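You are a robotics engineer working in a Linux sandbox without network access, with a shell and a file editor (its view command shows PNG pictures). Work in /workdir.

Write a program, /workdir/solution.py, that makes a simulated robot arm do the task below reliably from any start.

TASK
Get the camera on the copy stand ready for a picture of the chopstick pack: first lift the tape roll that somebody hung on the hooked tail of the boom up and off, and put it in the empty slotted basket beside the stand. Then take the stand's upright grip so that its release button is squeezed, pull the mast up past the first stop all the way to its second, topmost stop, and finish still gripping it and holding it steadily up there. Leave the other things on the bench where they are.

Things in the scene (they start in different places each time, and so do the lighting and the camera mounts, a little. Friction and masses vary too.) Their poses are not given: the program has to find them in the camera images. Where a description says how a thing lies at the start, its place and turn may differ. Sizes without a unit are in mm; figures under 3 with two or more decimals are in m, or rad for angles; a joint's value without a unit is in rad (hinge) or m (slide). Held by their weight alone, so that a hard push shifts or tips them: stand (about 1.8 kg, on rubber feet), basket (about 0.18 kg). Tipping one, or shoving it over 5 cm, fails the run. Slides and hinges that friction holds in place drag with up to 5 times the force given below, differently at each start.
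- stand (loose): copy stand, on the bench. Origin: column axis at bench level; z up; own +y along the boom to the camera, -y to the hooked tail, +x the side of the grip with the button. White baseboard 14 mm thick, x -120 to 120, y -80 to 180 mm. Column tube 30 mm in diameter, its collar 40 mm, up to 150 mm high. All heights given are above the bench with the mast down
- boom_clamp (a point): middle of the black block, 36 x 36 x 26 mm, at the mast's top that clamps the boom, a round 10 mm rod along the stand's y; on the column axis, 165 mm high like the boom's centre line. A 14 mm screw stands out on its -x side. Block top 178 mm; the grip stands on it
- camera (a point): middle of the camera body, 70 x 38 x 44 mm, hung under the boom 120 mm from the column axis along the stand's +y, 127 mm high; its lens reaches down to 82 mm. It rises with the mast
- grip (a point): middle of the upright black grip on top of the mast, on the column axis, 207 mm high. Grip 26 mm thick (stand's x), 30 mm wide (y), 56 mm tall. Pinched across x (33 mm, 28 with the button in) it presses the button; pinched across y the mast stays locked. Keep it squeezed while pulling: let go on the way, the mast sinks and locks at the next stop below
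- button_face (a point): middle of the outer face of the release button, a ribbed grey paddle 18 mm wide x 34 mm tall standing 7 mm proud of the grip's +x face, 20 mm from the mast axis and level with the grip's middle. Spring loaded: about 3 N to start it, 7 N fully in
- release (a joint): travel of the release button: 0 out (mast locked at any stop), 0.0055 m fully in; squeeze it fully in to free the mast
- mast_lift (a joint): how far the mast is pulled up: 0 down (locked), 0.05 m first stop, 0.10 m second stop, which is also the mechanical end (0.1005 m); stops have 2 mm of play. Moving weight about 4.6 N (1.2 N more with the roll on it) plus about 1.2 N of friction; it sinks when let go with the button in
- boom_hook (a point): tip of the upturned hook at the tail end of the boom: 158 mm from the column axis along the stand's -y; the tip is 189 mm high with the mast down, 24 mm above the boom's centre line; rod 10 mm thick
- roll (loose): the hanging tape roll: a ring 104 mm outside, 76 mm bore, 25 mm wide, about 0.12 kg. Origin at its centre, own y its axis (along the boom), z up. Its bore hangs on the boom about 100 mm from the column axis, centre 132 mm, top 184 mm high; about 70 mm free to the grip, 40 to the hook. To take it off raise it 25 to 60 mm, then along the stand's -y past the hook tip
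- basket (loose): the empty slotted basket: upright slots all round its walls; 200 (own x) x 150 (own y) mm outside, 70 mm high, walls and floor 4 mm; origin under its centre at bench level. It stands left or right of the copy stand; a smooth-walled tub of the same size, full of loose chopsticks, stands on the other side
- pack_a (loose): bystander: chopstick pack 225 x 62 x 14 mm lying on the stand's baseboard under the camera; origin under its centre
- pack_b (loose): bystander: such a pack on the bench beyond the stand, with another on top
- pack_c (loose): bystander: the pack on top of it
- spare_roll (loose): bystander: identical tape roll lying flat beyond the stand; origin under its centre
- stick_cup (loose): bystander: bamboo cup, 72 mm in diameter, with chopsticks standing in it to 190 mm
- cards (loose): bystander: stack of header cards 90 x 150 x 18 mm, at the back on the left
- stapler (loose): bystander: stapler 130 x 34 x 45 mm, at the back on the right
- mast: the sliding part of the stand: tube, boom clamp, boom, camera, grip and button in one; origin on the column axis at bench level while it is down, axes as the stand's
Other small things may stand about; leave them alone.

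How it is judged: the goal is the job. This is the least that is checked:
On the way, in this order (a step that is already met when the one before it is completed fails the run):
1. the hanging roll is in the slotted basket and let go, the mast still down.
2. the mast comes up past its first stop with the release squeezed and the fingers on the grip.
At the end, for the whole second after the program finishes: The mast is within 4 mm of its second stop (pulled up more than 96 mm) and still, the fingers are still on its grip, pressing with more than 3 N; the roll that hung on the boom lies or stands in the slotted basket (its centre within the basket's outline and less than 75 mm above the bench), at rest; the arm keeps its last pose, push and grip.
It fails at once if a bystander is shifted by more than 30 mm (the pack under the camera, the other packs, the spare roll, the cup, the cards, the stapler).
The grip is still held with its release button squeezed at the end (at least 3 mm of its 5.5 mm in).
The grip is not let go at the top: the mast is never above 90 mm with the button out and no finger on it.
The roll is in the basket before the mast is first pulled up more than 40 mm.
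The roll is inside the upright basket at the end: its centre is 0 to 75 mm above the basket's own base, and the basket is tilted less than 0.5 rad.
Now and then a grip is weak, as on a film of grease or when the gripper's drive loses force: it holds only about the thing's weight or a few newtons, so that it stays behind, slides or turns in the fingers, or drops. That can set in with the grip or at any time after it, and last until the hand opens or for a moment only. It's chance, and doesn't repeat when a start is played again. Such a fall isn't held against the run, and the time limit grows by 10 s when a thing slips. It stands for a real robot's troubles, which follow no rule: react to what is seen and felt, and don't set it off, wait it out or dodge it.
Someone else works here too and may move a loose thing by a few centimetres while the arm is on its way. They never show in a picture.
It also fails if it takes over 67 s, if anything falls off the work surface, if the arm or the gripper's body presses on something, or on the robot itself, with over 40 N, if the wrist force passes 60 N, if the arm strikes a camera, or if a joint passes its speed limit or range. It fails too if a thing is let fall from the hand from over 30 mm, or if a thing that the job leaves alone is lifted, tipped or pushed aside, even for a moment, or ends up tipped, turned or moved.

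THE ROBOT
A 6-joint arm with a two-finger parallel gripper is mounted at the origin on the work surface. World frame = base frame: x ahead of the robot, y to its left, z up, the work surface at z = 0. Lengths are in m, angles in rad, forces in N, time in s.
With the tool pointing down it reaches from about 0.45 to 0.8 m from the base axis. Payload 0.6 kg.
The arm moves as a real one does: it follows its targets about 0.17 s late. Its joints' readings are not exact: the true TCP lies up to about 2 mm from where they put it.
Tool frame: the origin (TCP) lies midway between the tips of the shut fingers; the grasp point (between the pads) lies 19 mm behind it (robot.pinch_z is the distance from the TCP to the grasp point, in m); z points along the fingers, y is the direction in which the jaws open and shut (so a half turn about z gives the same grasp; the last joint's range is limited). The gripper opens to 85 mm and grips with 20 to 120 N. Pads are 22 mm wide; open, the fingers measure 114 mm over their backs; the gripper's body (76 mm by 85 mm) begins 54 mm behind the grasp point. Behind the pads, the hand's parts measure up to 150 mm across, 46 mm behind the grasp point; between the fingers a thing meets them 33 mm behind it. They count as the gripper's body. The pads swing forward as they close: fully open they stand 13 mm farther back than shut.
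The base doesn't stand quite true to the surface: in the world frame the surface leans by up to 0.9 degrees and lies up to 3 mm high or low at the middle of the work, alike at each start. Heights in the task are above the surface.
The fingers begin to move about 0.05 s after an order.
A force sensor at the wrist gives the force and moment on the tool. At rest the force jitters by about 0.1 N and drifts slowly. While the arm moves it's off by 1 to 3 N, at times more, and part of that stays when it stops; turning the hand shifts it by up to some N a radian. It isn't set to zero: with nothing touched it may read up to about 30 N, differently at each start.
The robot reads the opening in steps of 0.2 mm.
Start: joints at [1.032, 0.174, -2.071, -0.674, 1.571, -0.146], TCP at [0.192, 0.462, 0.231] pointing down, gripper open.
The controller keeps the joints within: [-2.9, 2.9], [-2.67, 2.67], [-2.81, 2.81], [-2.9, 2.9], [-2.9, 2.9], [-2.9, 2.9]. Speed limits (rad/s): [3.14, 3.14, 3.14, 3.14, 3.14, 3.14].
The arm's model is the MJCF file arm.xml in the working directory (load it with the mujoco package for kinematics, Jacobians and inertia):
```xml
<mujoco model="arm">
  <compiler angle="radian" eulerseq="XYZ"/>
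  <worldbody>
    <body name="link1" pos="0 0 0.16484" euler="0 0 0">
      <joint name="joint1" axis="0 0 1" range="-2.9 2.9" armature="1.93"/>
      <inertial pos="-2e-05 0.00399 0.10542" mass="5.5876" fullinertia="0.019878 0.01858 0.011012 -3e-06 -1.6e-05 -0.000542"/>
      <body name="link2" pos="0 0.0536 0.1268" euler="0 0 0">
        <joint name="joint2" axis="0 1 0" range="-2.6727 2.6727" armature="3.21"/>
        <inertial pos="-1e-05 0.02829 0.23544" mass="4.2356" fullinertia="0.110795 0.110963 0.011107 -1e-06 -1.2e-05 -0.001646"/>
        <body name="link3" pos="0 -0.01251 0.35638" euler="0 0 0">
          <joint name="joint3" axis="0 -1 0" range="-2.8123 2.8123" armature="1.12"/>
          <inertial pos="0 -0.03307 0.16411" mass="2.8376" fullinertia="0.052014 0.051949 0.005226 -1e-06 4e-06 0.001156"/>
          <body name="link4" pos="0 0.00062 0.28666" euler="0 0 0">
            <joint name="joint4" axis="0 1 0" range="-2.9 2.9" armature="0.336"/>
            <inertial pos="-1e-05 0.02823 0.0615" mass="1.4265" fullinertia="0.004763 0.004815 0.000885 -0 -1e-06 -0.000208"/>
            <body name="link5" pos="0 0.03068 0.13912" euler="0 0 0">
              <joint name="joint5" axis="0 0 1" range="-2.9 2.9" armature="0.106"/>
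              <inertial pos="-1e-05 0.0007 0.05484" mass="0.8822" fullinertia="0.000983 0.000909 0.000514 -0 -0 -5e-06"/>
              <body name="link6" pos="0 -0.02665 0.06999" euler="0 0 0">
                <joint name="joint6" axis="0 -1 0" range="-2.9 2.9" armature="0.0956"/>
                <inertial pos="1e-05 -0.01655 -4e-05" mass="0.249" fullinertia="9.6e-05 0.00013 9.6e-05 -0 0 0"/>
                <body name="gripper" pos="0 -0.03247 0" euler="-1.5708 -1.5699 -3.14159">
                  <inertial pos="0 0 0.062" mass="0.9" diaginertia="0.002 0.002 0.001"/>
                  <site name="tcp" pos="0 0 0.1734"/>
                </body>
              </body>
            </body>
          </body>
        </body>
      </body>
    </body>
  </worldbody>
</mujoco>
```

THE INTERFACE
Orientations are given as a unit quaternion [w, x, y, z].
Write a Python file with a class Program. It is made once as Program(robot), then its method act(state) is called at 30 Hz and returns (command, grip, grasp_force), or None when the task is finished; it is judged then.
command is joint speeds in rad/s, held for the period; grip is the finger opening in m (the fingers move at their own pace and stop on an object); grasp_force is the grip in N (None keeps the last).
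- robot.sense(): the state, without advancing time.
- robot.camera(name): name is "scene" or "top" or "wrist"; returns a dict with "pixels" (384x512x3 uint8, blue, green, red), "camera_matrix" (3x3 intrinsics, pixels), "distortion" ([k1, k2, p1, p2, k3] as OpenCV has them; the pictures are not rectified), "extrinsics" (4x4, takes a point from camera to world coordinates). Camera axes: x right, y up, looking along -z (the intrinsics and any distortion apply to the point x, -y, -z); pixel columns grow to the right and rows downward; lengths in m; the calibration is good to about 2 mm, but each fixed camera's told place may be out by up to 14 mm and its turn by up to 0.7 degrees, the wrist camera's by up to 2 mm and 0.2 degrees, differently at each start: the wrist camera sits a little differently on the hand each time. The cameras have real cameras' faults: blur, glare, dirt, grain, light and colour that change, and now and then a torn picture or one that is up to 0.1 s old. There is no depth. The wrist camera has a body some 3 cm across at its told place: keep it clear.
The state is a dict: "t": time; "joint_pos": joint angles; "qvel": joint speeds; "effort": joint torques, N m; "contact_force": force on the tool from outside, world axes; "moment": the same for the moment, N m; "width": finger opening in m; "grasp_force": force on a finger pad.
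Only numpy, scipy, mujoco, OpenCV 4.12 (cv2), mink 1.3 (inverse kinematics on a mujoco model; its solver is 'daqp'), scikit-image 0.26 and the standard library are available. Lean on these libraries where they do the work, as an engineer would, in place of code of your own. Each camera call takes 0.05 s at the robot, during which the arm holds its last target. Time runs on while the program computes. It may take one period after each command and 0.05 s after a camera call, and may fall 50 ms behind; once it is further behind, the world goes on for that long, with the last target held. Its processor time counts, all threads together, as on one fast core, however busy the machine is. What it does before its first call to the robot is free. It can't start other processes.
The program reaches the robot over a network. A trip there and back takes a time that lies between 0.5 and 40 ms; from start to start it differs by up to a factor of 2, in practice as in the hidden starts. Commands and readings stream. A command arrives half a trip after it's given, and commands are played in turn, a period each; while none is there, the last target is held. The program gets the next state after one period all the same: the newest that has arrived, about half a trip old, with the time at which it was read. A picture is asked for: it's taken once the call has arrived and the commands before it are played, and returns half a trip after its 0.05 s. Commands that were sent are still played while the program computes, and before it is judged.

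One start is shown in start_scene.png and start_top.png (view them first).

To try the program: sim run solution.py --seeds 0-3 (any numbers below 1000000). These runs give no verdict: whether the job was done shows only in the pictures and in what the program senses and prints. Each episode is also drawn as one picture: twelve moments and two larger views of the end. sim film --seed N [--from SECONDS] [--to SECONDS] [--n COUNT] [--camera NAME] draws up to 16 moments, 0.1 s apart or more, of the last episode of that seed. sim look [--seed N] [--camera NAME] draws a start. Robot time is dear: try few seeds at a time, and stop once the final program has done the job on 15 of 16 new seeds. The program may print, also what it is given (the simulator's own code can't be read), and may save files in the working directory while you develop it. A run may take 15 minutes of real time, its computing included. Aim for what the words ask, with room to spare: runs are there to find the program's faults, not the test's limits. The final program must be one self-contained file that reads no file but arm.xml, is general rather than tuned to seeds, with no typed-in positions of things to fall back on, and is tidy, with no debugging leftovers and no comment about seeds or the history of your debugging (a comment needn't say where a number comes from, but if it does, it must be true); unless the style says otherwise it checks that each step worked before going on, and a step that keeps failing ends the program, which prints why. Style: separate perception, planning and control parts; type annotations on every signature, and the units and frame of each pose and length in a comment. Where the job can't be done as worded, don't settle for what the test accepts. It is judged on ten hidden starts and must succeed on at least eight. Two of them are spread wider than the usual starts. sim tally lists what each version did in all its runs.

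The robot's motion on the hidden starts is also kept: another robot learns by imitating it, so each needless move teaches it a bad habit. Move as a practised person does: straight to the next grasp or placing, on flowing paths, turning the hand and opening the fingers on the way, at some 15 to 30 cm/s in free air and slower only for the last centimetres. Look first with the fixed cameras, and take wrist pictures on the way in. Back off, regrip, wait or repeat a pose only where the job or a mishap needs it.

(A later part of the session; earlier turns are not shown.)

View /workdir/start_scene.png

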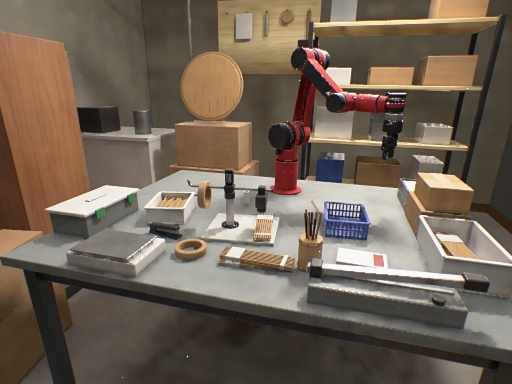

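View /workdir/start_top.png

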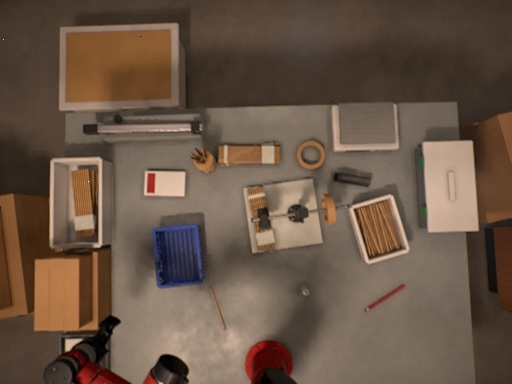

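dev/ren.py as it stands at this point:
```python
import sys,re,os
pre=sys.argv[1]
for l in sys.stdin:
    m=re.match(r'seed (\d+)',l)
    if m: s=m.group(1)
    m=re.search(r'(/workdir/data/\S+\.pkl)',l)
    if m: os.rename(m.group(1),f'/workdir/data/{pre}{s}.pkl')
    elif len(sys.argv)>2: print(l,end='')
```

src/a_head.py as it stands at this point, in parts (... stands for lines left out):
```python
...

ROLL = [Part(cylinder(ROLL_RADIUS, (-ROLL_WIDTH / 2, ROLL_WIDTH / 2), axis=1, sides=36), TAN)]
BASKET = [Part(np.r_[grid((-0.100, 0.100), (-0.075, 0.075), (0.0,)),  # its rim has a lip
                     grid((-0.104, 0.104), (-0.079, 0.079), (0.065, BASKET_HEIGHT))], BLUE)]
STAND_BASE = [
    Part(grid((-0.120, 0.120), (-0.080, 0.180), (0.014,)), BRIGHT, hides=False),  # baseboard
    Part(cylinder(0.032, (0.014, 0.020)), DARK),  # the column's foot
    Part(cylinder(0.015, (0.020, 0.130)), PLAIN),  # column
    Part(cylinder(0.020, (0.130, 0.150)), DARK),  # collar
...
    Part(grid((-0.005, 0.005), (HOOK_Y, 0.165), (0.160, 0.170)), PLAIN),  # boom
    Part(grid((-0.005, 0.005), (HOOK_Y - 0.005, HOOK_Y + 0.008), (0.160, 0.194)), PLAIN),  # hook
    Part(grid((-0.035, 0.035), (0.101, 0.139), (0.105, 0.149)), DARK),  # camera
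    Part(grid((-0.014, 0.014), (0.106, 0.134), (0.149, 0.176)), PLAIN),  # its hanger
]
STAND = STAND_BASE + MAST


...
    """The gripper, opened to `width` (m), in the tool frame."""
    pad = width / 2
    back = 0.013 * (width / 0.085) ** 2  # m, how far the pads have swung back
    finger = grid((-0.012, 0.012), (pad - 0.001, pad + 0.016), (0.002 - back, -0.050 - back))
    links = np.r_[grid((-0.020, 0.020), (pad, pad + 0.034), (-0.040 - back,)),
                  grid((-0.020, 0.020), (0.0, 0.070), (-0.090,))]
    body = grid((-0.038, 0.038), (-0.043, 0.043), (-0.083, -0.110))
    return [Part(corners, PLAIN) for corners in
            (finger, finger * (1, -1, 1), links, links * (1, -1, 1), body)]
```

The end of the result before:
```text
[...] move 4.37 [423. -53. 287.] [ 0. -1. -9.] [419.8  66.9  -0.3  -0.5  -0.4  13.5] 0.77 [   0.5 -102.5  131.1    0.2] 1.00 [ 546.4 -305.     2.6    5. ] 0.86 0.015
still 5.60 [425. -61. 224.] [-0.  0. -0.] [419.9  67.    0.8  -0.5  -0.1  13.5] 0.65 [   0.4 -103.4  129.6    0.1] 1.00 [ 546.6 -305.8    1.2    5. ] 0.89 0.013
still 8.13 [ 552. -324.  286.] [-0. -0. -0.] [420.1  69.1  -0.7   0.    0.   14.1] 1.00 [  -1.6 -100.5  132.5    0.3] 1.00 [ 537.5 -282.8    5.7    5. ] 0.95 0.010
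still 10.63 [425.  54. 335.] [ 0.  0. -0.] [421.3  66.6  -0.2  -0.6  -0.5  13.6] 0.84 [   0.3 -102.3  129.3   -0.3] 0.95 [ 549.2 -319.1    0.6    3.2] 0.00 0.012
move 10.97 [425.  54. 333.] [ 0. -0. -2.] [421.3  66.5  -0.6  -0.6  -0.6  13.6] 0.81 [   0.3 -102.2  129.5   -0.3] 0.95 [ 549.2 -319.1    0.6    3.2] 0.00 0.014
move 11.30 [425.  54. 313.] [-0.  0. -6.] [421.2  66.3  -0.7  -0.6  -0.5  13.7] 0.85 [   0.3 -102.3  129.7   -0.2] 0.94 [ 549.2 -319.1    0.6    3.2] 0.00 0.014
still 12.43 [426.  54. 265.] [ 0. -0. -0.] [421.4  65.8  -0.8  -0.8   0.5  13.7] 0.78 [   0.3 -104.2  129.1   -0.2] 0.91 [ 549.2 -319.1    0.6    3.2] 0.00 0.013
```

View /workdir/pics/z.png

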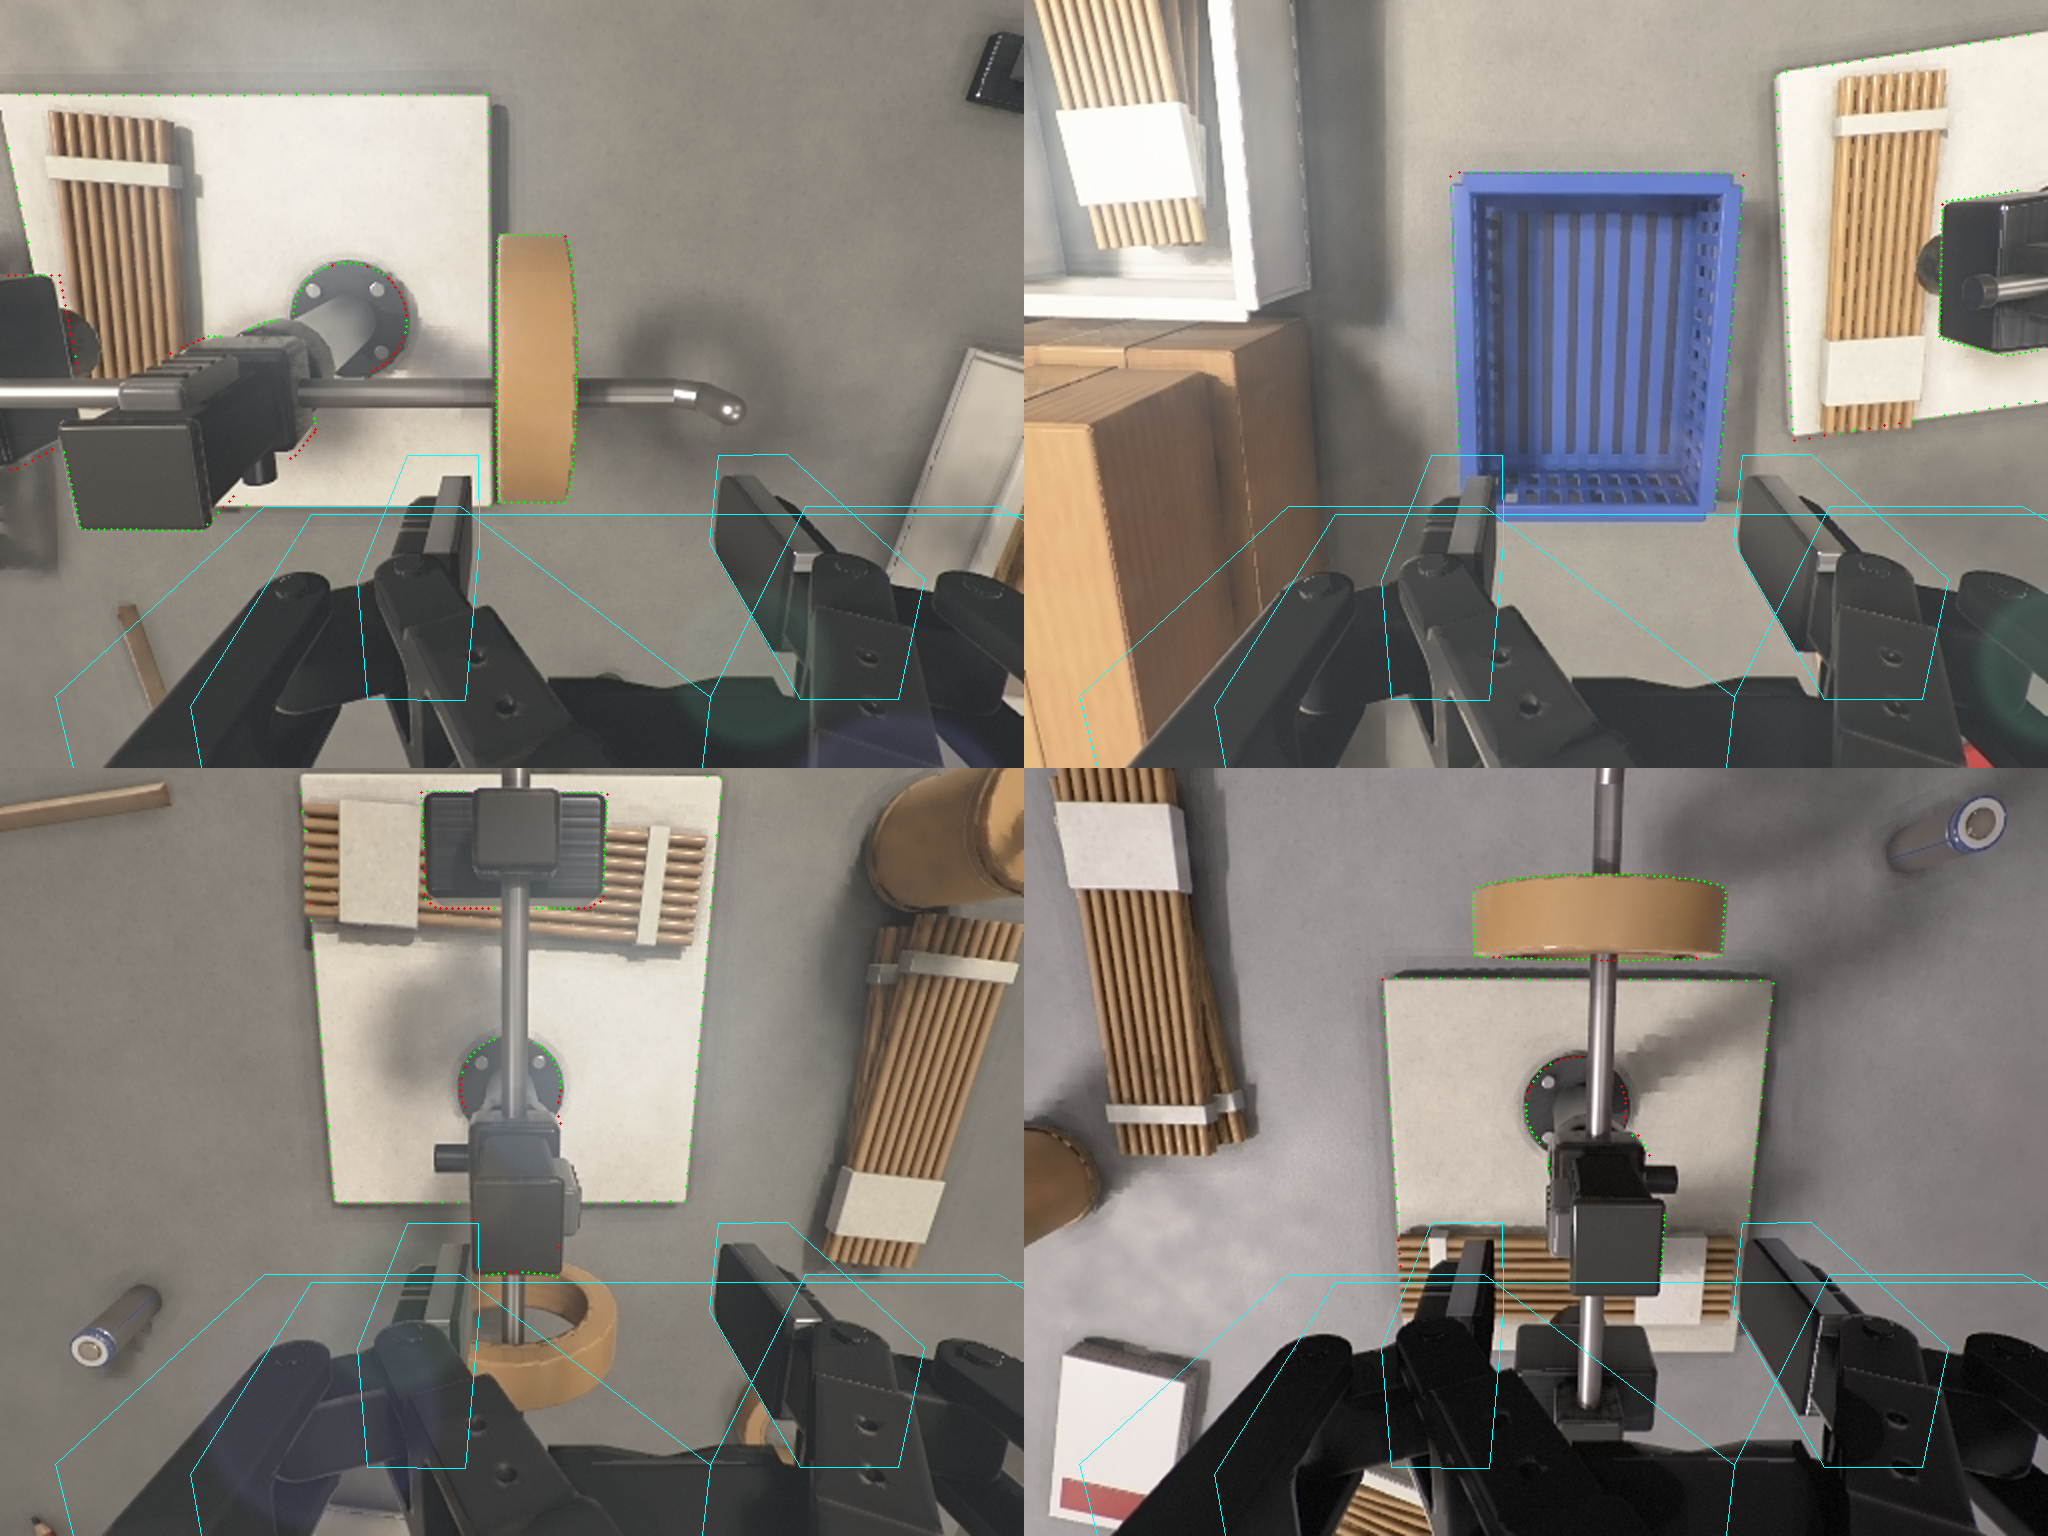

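```bash
cd /workdir; python - <<'E'
s=open('src/a_head.py').read()
s=s.replace("(-0.104, 0.104), (-0.079, 0.079)","(-0.106, 0.106), (-0.081, 0.081)").replace("cylinder(0.032, (0.014, 0.020))","cylinder(0.034, (0.014, 0.020))")
s=s.replace("""PLAIN),  # its hanger
""","""PLAIN),  # its hanger
    Part(cylinder(0.017, (0.082, 0.105), sides=8) + (0.0, 0.120, 0.0), PLAIN),  # its lens
""")
s=s.replace("STAND_BASE = [","CUP = [Part(cylinder(0.036, (0.0, 0.100)), TAN)]\nSTAND_BASE = [")
a=s.index("    finger = grid("); b=s.index("    return [Part(corners, PLAIN)")
s=s[:a]+"""    finger = grid((-0.012, 0.012), (pad - 0.001, pad + 0.012), (-back, -0.045 - back))
    links = np.r_[grid((-0.015, 0.015), (pad + 0.004, pad + 0.034), (-0.044 - back,)),
                  grid((-0.020, 0.020), (0.010, 0.064), (-0.090,))]
    body = grid((-0.030, 0.015), (-0.043, 0.043), (-0.080, -0.110))
"""+s[b:]
s=s.replace('''def grid(''','''def relative(frame: Pose, pose: Pose) -> Pose:
    """The pose as seen from another frame."""
    return np.linalg.inv(frame) @ pose


def wrap(angle: float, period: float = 2 * np.pi) -> float:
    """The angle (rad) less the nearest whole number of periods."""
    return (angle + period / 2) % period - period / 2


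def grid(''',1)
open('src/a_head.py','w').write(s)

s=open('src/b_percep.py').read()
s+='''def find_cup(top: View) -> Fit:
    """Search the bench for the cup, the one tall bystander."""
    fits = [fit_outline(top, CUP, make_pose((x, y, 0.0)), (0.02, 0.02, 0.0), RESTING)
            for x, y in blobs(bench_map(top, TAN, 0.06), 0.036, 8)]
    return max(fits, key=lambda fit: fit.support)


HANGING = (0.002, 0.01, 0.002, 0.02, 0.001, 0.1)  # slack of the roll on the boom
PINCHED = (0.01, 0.001, 0.01, 0.01, 0.001, 0.01)  # slack of the roll between the pads
FALLEN = (0.005, 0.005, 0.005, 0.15, 0.001, 0.15)  # slack of the roll wherever it came to rest


class Scene:
    """Where the things are (poses in the world frame), kept up to date from the cameras."""

    GOOD = 0.5  # least support of a fit that is believed
    WRIST_EYE = np.array([0.0706, -0.0215, -0.1438])  # m, tool frame

    def __init__(self, camera: Callable[[str], dict[str, Array]], tool: Pose) -> None:
        """`tool` is the pose of the hand, which must be at rest."""
        self.camera = camera
        self.tool_in_eye = relative(camera("wrist")["extrinsics"], tool)
        self.stand = self.basket = self.roll = self.cup = np.eye(4)
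        self.lift = 0.0  # m, how far the mast is up
        self.held: Pose | None = None  # the roll in the tool frame, while it is gripped
        self.levels: list[Array] = []  # per wrist fit: the stand's height (m) and its z axis' x, y
        self.first_view: View | None = None

    def survey(self) -> bool:
        """Find everything in the top camera; tell whether that worked."""
        top = self.first_view = View(self.camera("top"))
        stand = find_stand(top)
        roll = fit_outline(top, ROLL, stand.pose @ make_pose(ROLL_ON_BOOM), (0, 0.05, 0), HANGING)
        self.stand, self.roll, self.cup = stand.pose, roll.pose, find_cup(top).pose
        basket = find_basket(top, self.mast_parts() + placed(ROLL, self.roll))
        self.basket = basket.pose
        return min(stand.support, roll.support, basket.support) > self.GOOD

    def mast_parts(self) -> list[Part]:
        """The mast in the world frame."""
        return placed(MAST, self.stand @ make_pose((0, 0, self.lift)))

    def bench_height(self, point: Vector) -> float:
        """World z (m) of the bench under a world point: the plane that the stand rests on."""
        return float(self.stand[2, 3] - (point[:2] - self.stand[:2, 3]) @ self.stand[:2, 2])

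    def roll_on_boom(self) -> bool:
        """Whether the boom or its hook runs through the roll."""
        x, y, z = relative(self.stand, self.roll)[:3, 3]
        return HOOK_Y - 0.018 < y < 0.0 and np.hypot(x, z - BOOM_HEIGHT) < ROLL_RADIUS

    def roll_in_basket(self) -> bool:
        centre = relative(self.basket, self.roll)[:3, 3]
        return bool(np.all(np.abs(centre[:2]) < BASKET_HALF - 0.008) and centre[2] < 0.068)

    def wrist_view(self, width: float) -> tuple[View, list[Part]]:
        """A wrist picture and the hand (world frame) in it. A held roll's pose is refreshed."""
        shot = self.camera("wrist")
        view, tool = View(shot), shot["extrinsics"] @ self.tool_in_eye
        hand = placed(hand_parts(width), tool)
        if self.held is not None:
            fit = fit_outline(view, ROLL, tool @ self.held, (0.04, 0, 0), PINCHED, hand)
            if fit.support > self.GOOD:
                self.held = relative(tool, fit.pose)
            self.roll = tool @ self.held
        return view, hand

    def track_stand(self, view: View, hand: Sequence[Part]) -> Pose | None:
        """Update the stand; return its pose as this one picture has it, or None if unseen."""
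        parts = STAND_BASE + placed(MAST, make_pose((0, 0, self.lift)))
        fit = fit_outline(view, parts, self.stand, (0.06, 0.06, 0.2),
                          (0.01, 0.01, 0.005, 0.003, 0.003, 0.1), [*hand, *placed(ROLL, self.roll)])
        if fit.support < self.GOOD:
            return None
        # Height and lean cannot change, so their medians outvote a stale or torn picture.
        self.levels.append(np.r_[fit.pose[2, 3], fit.pose[:2, 2]])
        height, up_x, up_y = np.median(self.levels, axis=0)
        x, y, _ = transform(fit.pose, (0, 0, BOOM_HEIGHT))
        self.stand = (make_pose((x, y, height + BOOM_HEIGHT), (-up_y, up_x, 0))
                      @ make_pose((0, 0, -BOOM_HEIGHT), (0, 0, yaw_of(fit.pose))))
        return fit.pose

    def see_stand(self, view: View, hand: Sequence[Part]) -> bool:
        return self.track_stand(view, hand) is not None

    def see_hanging_roll(self, view: View, hand: Sequence[Part]) -> bool:
        hung = relative(self.stand, self.roll)
        stand = self.track_stand(view, hand)
        if stand is None:
            return False
        fit = fit_outline(view, ROLL, stand @ make_pose(ROLL_ON_BOOM), (0, 0.06, 0.2), HANGING, hand)
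        if fit.support > self.GOOD:
            hung = relative(stand, fit.pose)
            hung[2, 3] = ROLL_ON_BOOM[2]
        self.roll = self.stand @ hung
        return fit.support > self.GOOD

    def see_loose_roll(self, view: View, hand: Sequence[Part]) -> bool:
        fit = fit_outline(view, ROLL, self.roll, (0.045, 0.045, 0.2), FALLEN,
                          [*hand, *self.mast_parts()])
        if fit.support > self.GOOD:
            self.roll = fit.pose
        return fit.support > self.GOOD

    def see_basket(self, view: View, hand: Sequence[Part]) -> bool:
        fit = fit_outline(view, BASKET, self.basket, (0.07, 0.07, 0.2), RESTING,
                          [*hand, *self.mast_parts(), *placed(ROLL, self.roll)])
        if fit.support > self.GOOD:
            self.basket = fit.pose
            self.basket[2, 3] = self.bench_height(fit.pose[:3, 3])
        return fit.support > self.GOOD


'''
s=s.replace("    WRIST_EYE = np.array([0.0706, -0.0215, -0.1438])  # m, tool frame\n","")
open('src/b_percep.py','w').write(s)
E
cat > src/c_plan.py <<'E'
# ======================================================================================
# Planning
# ======================================================================================

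# A Hand is a tool pose that can be interpolated: the TCP's x, y, z (m), the heading of the tool's
# x axis (rad) and the tool's lean from straight down about x and y (rad), all in the world frame.
Hand = np.ndarray

POINTING_DOWN = make_pose((0, 0, 0), (np.pi, 0, 0))
UP = np.array([0.0, 0.0, 1.0, 0.0, 0.0, 0.0])  # a Hand's change per m of rise
FREE_SPEED, NEAR_SPEED, TOUCH_SPEED = 0.28, 0.11, 0.02  # m/s
OPENING = 0.058  # m, of the fingers on their way round the roll or the grip
RIM_OPENING = 0.040  # m, on their way round the wall of a lying roll
TOP_STOP = 0.100  # m, of mast lift


class Waypoint(NamedTuple):
    hand: Hand
    speed: float  # m/s on the way to it
    blend: float = 0.0  # m, how far before and after it the path may curve


class Block(NamedTuple):
    """An obstacle: an upright prism over a rectangle."""
    frame: Pose
    x: tuple[float, float]  # m, in that frame
    y: tuple[float, float]
    top: float


def tool_pose(hand: Hand) -> Pose:
    return make_pose(hand[:3], (*hand[4:], 0)) @ make_pose((0, 0, 0), (0, 0, hand[3])) @ POINTING_DOWN


def hand_at(tool: Pose) -> Hand:
    """The inverse of tool_pose, with the heading within half a turn of straight out from the base."""
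    up = -tool[:3, 2]
    lean = np.array([-up[1], up[0], 0.0]) / np.sinc(np.arccos(min(up[2], 1.0)) / np.pi)
    outward = np.arctan2(tool[1, 3], tool[0, 3])
    heading = outward + wrap(yaw_of(make_pose((0, 0, 0), -lean) @ tool) - outward)
    return np.r_[tool[:3, 3], heading, lean[:2]]


def obstacles(scene: Scene) -> list[Block]:
    mast = scene.stand @ make_pose((0, 0, scene.lift))
    (x, y), (lip_x, lip_y) = BASKET_HALF - BASKET_WALL, BASKET_HALF + 0.006
    return [
        Block(mast, (-0.032, 0.020), (-0.020, 0.020), GRIP_TOP),
        Block(mast, (-0.005, 0.005), (HOOK_Y - 0.005, 0.165), 0.194),  # boom and hook
        Block(mast, (-0.035, 0.035), (0.100, 0.140), 0.180),  # camera
        Block(scene.basket, (x, lip_x), (-lip_y, lip_y), BASKET_HEIGHT),
        Block(scene.basket, (-lip_x, -x), (-lip_y, lip_y), BASKET_HEIGHT),
        Block(scene.basket, (-lip_x, lip_x), (y, lip_y), BASKET_HEIGHT),
        Block(scene.basket, (-lip_x, lip_x), (-lip_y, -y), BASKET_HEIGHT),
        Block(scene.cup, (-0.055, 0.055), (-0.055, 0.055), 0.190),
    ]


def hand_points(opening: float, held: Pose | None) -> Array:
    """Points (m, tool frame) over the underside of the hand and of the roll if it is held."""
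    def layer(half_x: float, half_y: float, z: float) -> Array:
        return grid(*(np.linspace(-h, h, 2 + int(h / 0.012)) for h in (half_x, half_y)), (z,))

    points = [layer(0.011, opening / 2 + 0.014, 0.0),  # fingers
              layer(0.020, opening / 2 + 0.034, -0.045),  # their links
              layer(0.020, 0.068, -0.065),  # knuckles
              layer(0.038, 0.043, -0.073),  # body
              layer(0.020, 0.020, -0.125) + (0.071, -0.022, 0.0)]  # wrist camera
    if held is not None:
        points.append(transform(held, ROLL[0].corners[np.arange(72) % 4 < 2]))
    return np.concatenate(points)


def swept_points(hands: Sequence[Hand], points: Array) -> Array:
    """World points (hands, n, 3; m): the given tool points and the wrist links' underside."""
    clouds = []
    links = grid(np.arange(-0.25, 0.05, 0.04), (-0.04, 0.0, 0.04), (0.175,))
    for hand in hands:
        outward = make_pose(hand[:3], (0, 0, np.arctan2(hand[1], hand[0])))
        clouds.append(np.r_[transform(tool_pose(hand), points), transform(outward, links)])
    return np.array(clouds, np.float32)


def gap_and_depth(block: Block, points: Array) -> tuple[Array, Array]:
    """How far world points lie beside a block, and how far below its top (m)."""
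    x, y, z = np.moveaxis(transform(np.linalg.inv(block.frame).astype(np.float32), points), -1, 0)
    gap = np.maximum(np.maximum(block.x[0] - x, x - block.x[1]),
                     np.maximum(block.y[0] - y, y - block.y[1]))
    return gap, block.top - z


def clearance(hands: Sequence[Hand], points: Array, blocks: Sequence[Block]) -> Array:
    """For each hand pose, the least sideways gap (m) on a straight way down to it."""
    cloud = swept_points(hands, points)
    gaps = [np.where(depth > -0.01, gap, 1.0).min(axis=1)
            for gap, depth in (gap_and_depth(block, cloud) for block in blocks)]
    return np.min(gaps, axis=0)


def route(scene: Scene, start: Hand, goal: Hand, rise: float, drop: float) -> list[Waypoint]:
    """Up by at least `rise` (m), straight across on the lowest safe arch, down by at least `drop`."""
    shares = np.linspace(0, 1, 31)
    hands = start + shares[:, None] * (goal - start)
    cloud = swept_points(hands, hand_points(OPENING, scene.held))
    floor = np.zeros(len(shares))  # m, the least TCP height at each station
    for block in obstacles(scene):
        gap, depth = gap_and_depth(block, cloud)
        # The margin tapers off to what the two ends of the way leave.
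        from_end = np.minimum(shares, 1 - shares)[:, None] * np.linalg.norm((goal - start)[:2])
        near = gap < np.minimum(0.008 + 0.3 * from_end, 0.035)
        floor = np.maximum(floor, hands[:, 2] + np.where(near, depth + 0.04, -1.0).max(axis=1))
    floor[0] = max(floor[0], floor[1], start[2] + rise)
    floor[-1] = max(floor[-1], floor[-2], goal[2] + drop)
    hands[:, 2] = floor
    arch = [0]  # the stations on the upper convex hull of the floor
    while (last := arch[-1]) < len(shares) - 1:
        slopes = (floor[last + 1:] - floor[last]) / (shares[last + 1:] - shares[last])
        arch.append(last + 1 + int(np.flatnonzero(slopes > slopes.max() - 0.02)[-1]))
    return [Waypoint(hands[station], FREE_SPEED, 0.04) for station in arch]


def hanging_grasp(scene: Scene) -> Hand:
    """Pinch the roll's faces on its shoulder, where the fingers reach down past the boom."""
    upright = make_pose(scene.roll[:3, 3], (0, 0, yaw_of(scene.roll)))
    if upright[:2, 0] @ upright[:2, 3] < 0:
        upright = upright @ make_pose((0, 0, 0), (0, 0, np.pi))
    return hand_at(upright @ make_pose((-0.028, 0.0, 0.016)) @ POINTING_DOWN)


def unhooking(scene: Scene, grasp: Hand) -> list[Waypoint]:
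    """Raise the roll until the hook is in the middle of its bore, then draw it off the boom."""
    lifted = grasp + 0.043 * UP
    travel = HOOK_Y - 0.040 - relative(scene.stand, scene.roll)[1, 3]  # m, along the stand's y
    clear = lifted + np.r_[travel * scene.stand[:3, 1], 0, 0, 0]
    return [Waypoint(lifted, NEAR_SPEED, 0.018), Waypoint(clear, 0.15)]


def basket_spot(scene: Scene, hand: Hand, opening: float) -> Pose:
    """The tool pose (basket frame) that sets the held roll down with most room and least turning."""
    square = wrap(yaw_of(scene.basket) - hand[3], np.pi)  # rad, the turn that lines the two up
    options = grid(np.linspace(-0.03, 0.03, 5), np.linspace(-0.03, 0.03, 5),
                   (0.0, square, square - np.pi / 2, square + np.pi / 2))
    hang = transform(scene.held, ROLL[0].corners)[:, 2].max()  # m, from the TCP to the roll's bottom
    hands = []
    for x, y, turn in options:
        centre = transform(scene.basket, (x, y, BASKET_WALL + hang))
        offset = transform(tool_pose(np.r_[0, 0, 0, hand[3] + turn, 0, 0]), scene.held[:3, 3])
        hands.append(np.r_[centre - offset * (1, 1, 0), hand[3] + turn, 0, 0])
    room = clearance(hands, hand_points(opening, scene.held), obstacles(scene))
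    costs = 0.1 * np.hypot(*options[:, :2].T) + 0.005 * np.abs(options[:, 2])
    return relative(scene.basket, tool_pose(hands[np.argmax(np.minimum(room, 0.025) - costs)]))


def mast_grasp(scene: Scene, heading: float) -> Hand:
    """Pinch the grip across the button, by whichever half turn is nearer to `heading` (rad)."""
    side = np.copysign(np.pi / 2, wrap(heading - yaw_of(scene.stand)))
    return hand_at(scene.stand @ make_pose((0.001, 0.0, 0.193 + scene.lift), (0, 0, side))
                   @ POINTING_DOWN)


def along_mast(scene: Scene, hand: Hand, distance: float) -> Hand:
    """The hand pose moved up the column's axis by a distance (m)."""
    return hand + np.r_[distance * scene.stand[:3, 2], 0, 0, 0]


E
cat > src/d_control.py <<'E'
# ======================================================================================
# Control
# ======================================================================================

PERIOD = 1 / 30  # s
START_JOINTS = np.array([1.032, 0.174, -2.071, -0.674, 1.571, -0.146])  # rad, the first targets
Command = tuple[Array, float, float]  # joint speeds (rad/s), opening (m), grip force (N)
State = dict[str, Any]


def timed_path(start: Hand, waypoints: Sequence[Waypoint]) -> Array:
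    """Hand poses one period apart along the waypoints, with the corners rounded."""
    turn_speed = 1.5  # rad/s
    corners = [start, *(waypoint.hand for waypoint in waypoints), waypoints[-1].hand]
    knots, times = [start], [0.0]
    for before, (corner, speed, blend), after in zip(corners, waypoints, corners[2:]):
        enter, leave = (side * min(0.5, blend / (np.linalg.norm(side[:3]) + 1e-9))
                        for side in (before - corner, after - corner))
        for share in np.linspace(0, 1, 7):
            knot = corner + (1 - share) ** 2 * enter + share ** 2 * leave
            step = knot - knots[-1]
            times.append(times[-1] + max(np.linalg.norm(step[:3]) / speed,
                                         np.linalg.norm(step[3:]) / turn_speed, 1e-9))
            knots.append(knot)
    ticks = PERIOD * np.arange(1, times[-1] / PERIOD + 1)
    return np.transpose([np.interp(ticks, times, values) for values in np.transpose(knots)])


class Arm:
    """Steers the hand after a lead point. Averaging the lead's recent track eases every change."""

    SMOOTHING = np.hanning(13)[1:-1]
    MAX_JOINT_SPEED = 2.4  # rad/s
    GRIP_FORCE = 45.0  # N

    def __init__(self, model: mujoco.MjModel, state: State) -> None:
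        self.ordered = mink.Configuration(model, START_JOINTS)
        self.sensed = mink.Configuration(model)
        self.task = mink.FrameTask("tcp", "site", position_cost=1.0, orientation_cost=0.3)
        self.limits = [mink.ConfigurationLimit(model, min_distance_from_limits=0.05)]
        self.forces: deque[Array] = deque(maxlen=24)  # N, world; the newest last
        self.opening = OPENING  # m, as ordered
        self.update(state)
        self.rest_at(hand_at(self.ordered.get_transform_frame_to_world("tcp", "site").as_matrix()))

    def update(self, state: State) -> None:
        self.time, self.width, self.pad_force = state["t"], state["width"], state["grasp_force"]
        self.sensed.update(state["joint_pos"])
        self.tool = self.sensed.get_transform_frame_to_world("tcp", "site").as_matrix()
        self.hand = hand_at(self.tool)
        self.forces.append(state["contact_force"])

    def rest_at(self, hand: Hand) -> None:
        """Drop the path and aim for this pose at once."""
        self.lead, self.path = hand, np.empty((0, 6))
        self.track = deque([hand] * len(self.SMOOTHING), maxlen=len(self.SMOOTHING))

    def halt(self) -> None:
        self.rest_at(self.hand)

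    def follow(self, waypoints: Sequence[Waypoint]) -> None:
        self.path = timed_path(self.lead, waypoints)

    def bend_path(self, change: Array) -> None:
        """Ease the rest of the path over by a small change of Hand."""
        ticks = 1 + int(max(np.linalg.norm(change[:3]) / 0.1, np.linalg.norm(change[3:])) / PERIOD)
        path = np.r_[self.path, np.tile(self.goal, (max(ticks - len(self.path), 0), 1))]
        self.path = path + np.minimum(np.arange(1, len(path) + 1) / ticks, 1)[:, None] * change

    @property
    def goal(self) -> Hand:
        return self.path[-1] if len(self.path) else self.lead

    def distance_to(self, hand: Hand) -> float:
        """From the sensed TCP (m)."""
        return float(np.linalg.norm((hand - self.hand)[:3]))

    def arrived(self, tolerance: float = 0.003) -> bool:
        return not len(self.path) and self.distance_to(self.lead) < tolerance

    def force(self, count: int = 2) -> Array:
        """The mean of the newest force readings (N, world), offset and all."""
        return np.mean(list(self.forces)[-count:], axis=0)

    def jolt(self) -> Array:
        """How the force has changed from its recent level (N, world)."""
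        return self.force() - np.median(self.forces, axis=0)

    def command(self) -> Command:
        """Advance one period along the path."""
        if len(self.path):
            self.lead, self.path = self.path[0], self.path[1:]
        self.track.append(self.lead)
        target = np.average(self.track, axis=0, weights=self.SMOOTHING)
        self.task.set_target(mink.SE3.from_matrix(tool_pose(target)))
        speeds = mink.solve_ik(self.ordered, [self.task], PERIOD, "daqp", 1e-5, limits=self.limits)
        speeds /= max(1.0, np.abs(speeds).max() / self.MAX_JOINT_SPEED)
        self.ordered.integrate_inplace(speeds, PERIOD)
        return speeds, self.opening, self.GRIP_FORCE


E
cat > src/e_task.py <<'E'
# ======================================================================================
# The job
# ======================================================================================

Steps = Generator[None, None, None]  # yields once for each control period
Sight = Callable[[View, Sequence[Part]], bool]  # updates the scene from a wrist view


class Mishap(Exception):
    """A step did not work; the message says how."""


class Program:
    BUMP = 7.0  # N, a jolt that means the hand has run into something

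    def __init__(self, robot: Any) -> None:
        model = mujoco.MjModel.from_xml_path("arm.xml")
        self.arm = Arm(model, robot.sense())
        self.scene = Scene(robot.camera, self.arm.tool)
        self.steps = self.job()

    def act(self, state: State) -> Command | None:
        self.arm.update(state)
        try:
            next(self.steps)
        except StopIteration:
            return None
        except Mishap as mishap:
            print(f"Giving up: {mishap}.")
            return None
        return self.arm.command()

    def job(self) -> Steps:
        if not any(self.scene.survey() for _ in range(5)):
            raise Mishap("the top camera does not show the stand, the roll and the basket")
        yield from self.pick_roll()
        yield from self.place_roll()
        yield from self.grasp_mast()
        yield from self.pull_mast()

    def look(self, sight: Sight) -> bool:
        return sight(*self.scene.wrist_view(self.arm.width))

    def wait(self, duration: float) -> Steps:
        for _ in range(round(duration / PERIOD)):
            yield

    def mind_hand(self) -> None:
        """Raise a Mishap if the hand has hit something or lost the roll."""
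        arm = self.arm
        if np.linalg.norm(arm.jolt()) > self.BUMP:
            arm.halt()
            raise Mishap("the hand ran into something")
        if self.scene.held is not None and arm.width < 0.009:
            raise Mishap("the roll slipped out of the fingers")

    def approach(self, aim: Callable[[], Hand], sight: Sight, rise: float, entry: float,
                 ending: Callable[[Hand], list[Waypoint]]) -> Steps:
        """Head for a goal from above, correcting it from wrist pictures taken on the way in."""
        arm = self.arm
        goal = aim()
        arm.follow(route(self.scene, arm.lead, goal, rise, entry + 0.05) + ending(goal))
        marks = [entry + gap for gap in (0.22, 0.11, 0.035)]  # m from the goal
        seen = 0
        while marks:
            yield
            self.mind_hand()
            if arm.distance_to(goal) > marks[0]:
                continue
            marks = [mark for mark in marks if mark < arm.distance_to(goal)]
            if not self.look(sight):
                continue
            seen += 1
            change, goal = aim() - goal, aim()
            arm.bend_path(change)

    def close(self) -> Steps:
        arm = self.arm
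        arm.opening = 0.0
        widths = deque([1.0], maxlen=3)
        for _ in range(45):
            yield
            widths.append(arm.width)
            if np.ptp(widths) < 0.0005 and (arm.pad_force > 15 or arm.width < 0.003):
                return

    def finish(self, tolerance=0.004) -> Steps:
        while not self.arm.arrived(tolerance):
            yield
            self.mind_hand()

    def pick_roll(self) -> Steps:
        arm, scene = self.arm, self.scene
        yield from self.approach(lambda: hanging_grasp(scene), scene.see_hanging_roll, 0.0, 0.04,
                                 lambda goal: [Waypoint(goal, NEAR_SPEED)])
        yield from self.finish()
        yield from self.close()
        scene.held = relative(arm.tool, scene.roll)
        scene.held[1, 3] = 0
        z = arm.hand[2]
        arm.follow(unhooking(scene, arm.lead))
        while arm.hand[2] < z + 0.025:
            yield
            self.mind_hand()
        scene.wrist_view(arm.width)
        while len(arm.path):
            yield
            self.mind_hand()

    def place_roll(self) -> Steps:
        arm, scene = self.arm, self.scene
        spot = basket_spot(scene, arm.lead, OPENING)
        aim = lambda: hand_at(scene.basket @ spot)
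        yield from self.approach(aim, scene.see_basket, 0.0, 0.07,
                                 lambda goal: [Waypoint(goal + 0.005 * UP, 0.15), Waypoint(goal - 0.008 * UP, TOUCH_SPEED)])
        while not arm.arrived(0.001):
            yield
            if arm.jolt()[2] > 3: 
                arm.halt(); break
        scene.roll, scene.held = arm.tool @ scene.held, None
        arm.opening = OPENING
        while arm.width < 0.04:
            yield

    def grasp_mast(self) -> Steps:
        arm, scene = self.arm, self.scene
        heading = arm.lead[3]
        yield from self.approach(lambda: mast_grasp(scene, heading), scene.see_stand, 0.08, 0.04,
                                 lambda goal: [Waypoint(goal, NEAR_SPEED)])
        yield from self.finish()
        yield from self.close()

    def pull_mast(self) -> Steps:
        arm, scene = self.arm, self.scene
        scene.camera('wrist'); scene.camera('scene')
        start = arm.lead
        arm.follow([Waypoint(along_mast(scene, start, 0.096), NEAR_SPEED), Waypoint(along_mast(scene, start, 0.103), 0.01)])
        while not arm.arrived(0.002):
            yield
        yield from self.wait(0.6)
        scene.camera('wrist'); scene.camera('scene'); scene.camera('top')
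        arm.follow([Waypoint(along_mast(scene, start, 0.0995), 0.01)])
        yield from self.wait(1)
E
cat > dev/tail.py <<'E'


import pickle as _pk, time as _tm
_P=Program; _fit=fit_outline; _FITS=[]; _SHOTS=[]
def fit_outline(view,parts,guess,reach,slack,screens=()):
    f=_fit(view,parts,guess,reach,slack,screens)
    _FITS.append((len(_SHOTS)-1,[tuple(p) for p in parts],f.pose.copy(),f.support,[tuple(p) for p in screens],guess.copy(),reach,slack)); return f
class _R:
    def __init__(s,r): s.r=r; s.t=0
    def sense(s): return s.r.sense()
    def camera(s,n):
        c=s.r.camera(n); _SHOTS.append((n,s.t,c)); return c
class Program(_P):
    def __init__(s,robot):
        s._r=_R(robot); s._log=[]; super().__init__(s._r)
    def _inject(s,c,st,names): return c
    def act(s,st):
        s._r.t=st['t']
        try: c=super().act(st)
        except Exception:
            import traceback; print(traceback.format_exc()); c=None
        g=s.steps; names=[]
        while g is not None and getattr(g,'gi_frame',None): names.append(g.gi_code.co_name); g=g.gi_yieldfrom
        s._log.append((st,s.arm.hand,s.arm.lead,'/'.join(names[1:]),s.arm.jolt(),s.scene.held,s.scene.stand,s.scene.basket,s.scene.roll))
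        if c is not None: c=s._inject(c,st,names)
        if c is None or st['t']>64:
            for n in('top','scene','wrist'): s._r.camera(n)
            fn='/workdir/data/r_%d.pkl'%_tm.time_ns(); _pk.dump((s._log,_SHOTS,_FITS),open(fn,'wb')); print(fn); return None
        return c
E
cat > dev/run.sh <<'E'
#!/bin/bash
cd /workdir; cat src/*.py > solution.py; cat solution.py dev/tail.py $2 > dev/logged.py; sim run dev/logged.py --seeds $1 | python dev/ren.py r 1
E
chmod +x dev/run.sh
cat > dev/show.py <<'E'
import sys
exec(open('/workdir/dev/lib.py').read())
log,shots,fits=load('r'+sys.argv[1])
if len(sys.argv)>2:
    a,b,k=float(sys.argv[2]),float(sys.argv[3]),int(sys.argv[4]); f0=None
    for st,h,l,nm,j,*_ in [x for x in log if a<=x[0]['t']<=b][::k]:
        if f0 is None: f0=st['contact_force']; m0=st['moment']
        print('%.2f'%st['t'],(h[:3]*1e3).round(1),'%.2f'%h[3],'lead z %.1f'%(l[2]*1e3),'F',(st['contact_force']-f0).round(1),'M',(st['moment']-m0).round(2),'w %.1f g %.1f'%(st['width']*1e3,st['grasp_force']),'/'.join(nm.split('/')[-2:]))
else:
    last=None
    for x in log:
        if x[3]!=last: last=x[3]; print('%.2f'%x[0]['t'],last,(x[1][:3]*1e3).round())
    ims=[]
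    for i,(n,t,c) in enumerate(shots):
        F=[f for f in fits if f[0]==i]
        if len(F)>4: F=sorted(F,key=lambda f:-f[3])[:4]
        for f in F: print(i,n,'%.2f'%t,len(f[1]),len(f[1][0][0]),p6(f[2]),'%.2f'%f[3])
        im=cv2.resize(draw(c,[([Part(*p) for p in f[1]],f[2],[Part(*p) for p in f[4]]) for f in F],1),None,fx=.85,fy=.85,interpolation=cv2.INTER_AREA)
        cv2.putText(im,'%d %.2f'%(i,t),(5,20),0,.6,(0,255,255),2); ims.append(im)
    sheet(ims[1:25],4,'z.png')
E
dev/run.sh 2-2; python dev/show.py 2
```

View /workdir/pics/z.png

```text
seed 2: ran (17.4 s)
  peaks (forces smoothed over 0.04 s; joint_speed as a share of its limit): {'wrist_N': 15.1, 'joint_speed': 0.29}; upsets: ['basket was moved 19 mm at 7.8 s']
  printed:
seed 2 drawn, picture: /workdir/pics/film_21_2.png
1 run
0.06 pick_roll/approach [189. 457. 226.]
2.79 pick_roll/finish [487. -29. 217.]
3.42 pick_roll/close [491. -33. 150.]
3.83 pick_roll [492. -32. 148.]
4.96 place_roll/approach [500. -84. 189.]
7.89 place_roll [394. 371. 176.]
9.12 grasp_mast/approach [378. 368.  71.]
11.12 grasp_mast/finish [498.  82. 262.]
11.79 grasp_mast/close [504.  71. 196.]
12.16 pull_mast [506.  71. 194.]
14.09 pull_mast/wait [504.  71. 293.]
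15.89  [505.  70. 294.]
1 top 0.06 1 72 [533.8 -24.5 132.4   0.1  -0.9   9.8] 1.00
1 top 0.06 1 12 [431.2 383.7  -0.1  -0.   -0.    0.7] 1.00
1 top 0.06 1 12 [432.3 384.8  -0.3   0.   -0.    1.1] 1.00
1 top 0.06 1 12 [433.  386.    0.    0.   -0.    1.6] 1.00
2 wrist 1.73 13 4 [502.5  68.9  -1.2  -0.    0.1   9.1] 0.83
2 wrist 1.73 1 72 [518.6 -31.1 130.9  -0.    0.2   8.4] 0.68
3 wrist 2.33 13 4 [503.3  69.9  -0.8  -0.2  -0.4   9.2] 0.72
3 wrist 2.33 1 72 [519.2 -28.8 128.3  -0.2  -0.4   9.5] 0.94
4 wrist 2.79 13 4 [503.6  70.9  -0.8  -0.4  -0.3   9.4] 0.79
4 wrist 2.79 1 72 [519.1 -26.8 129.6  -0.4  -0.6   9.9] 0.90
5 wrist 4.42 1 72 [518.9 -28.2 158.2  -0.1  -0.    9.9] 0.93
6 wrist 7.03 1 72 [461.1 238.7 289.9  -0.3  -0.1   2.4] 0.88
6 wrist 7.03 1 12 [419.1 379.1   1.1  -0.1  -0.1   1.2] 0.94
7 wrist 7.53 1 72 [435.6 332.  222.3  -0.2  -0.5   1.6] 0.93
7 wrist 7.53 1 12 [418.5 379.    0.3  -0.1  -0.1   1.3] 0.96
8 wrist 7.89 1 72 [422.4 373.1 156.2  -0.2  -0.4   1.3] 0.95
8 wrist 7.89 1 12 [405.3 368.9   0.2  -0.1  -0.1   1.3] 0.65
9 wrist 10.03 13 4 [502.6  72.2   3.1  -0.1  -0.4   9. ] 0.72
10 wrist 10.56 13 4 [502.7  70.   -2.2  -0.2  -0.5   8.9] 0.77
11 wrist 11.12 13 4 [504.6  72.7  -1.4  -0.3  -0.4   9.3] 0.79
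```

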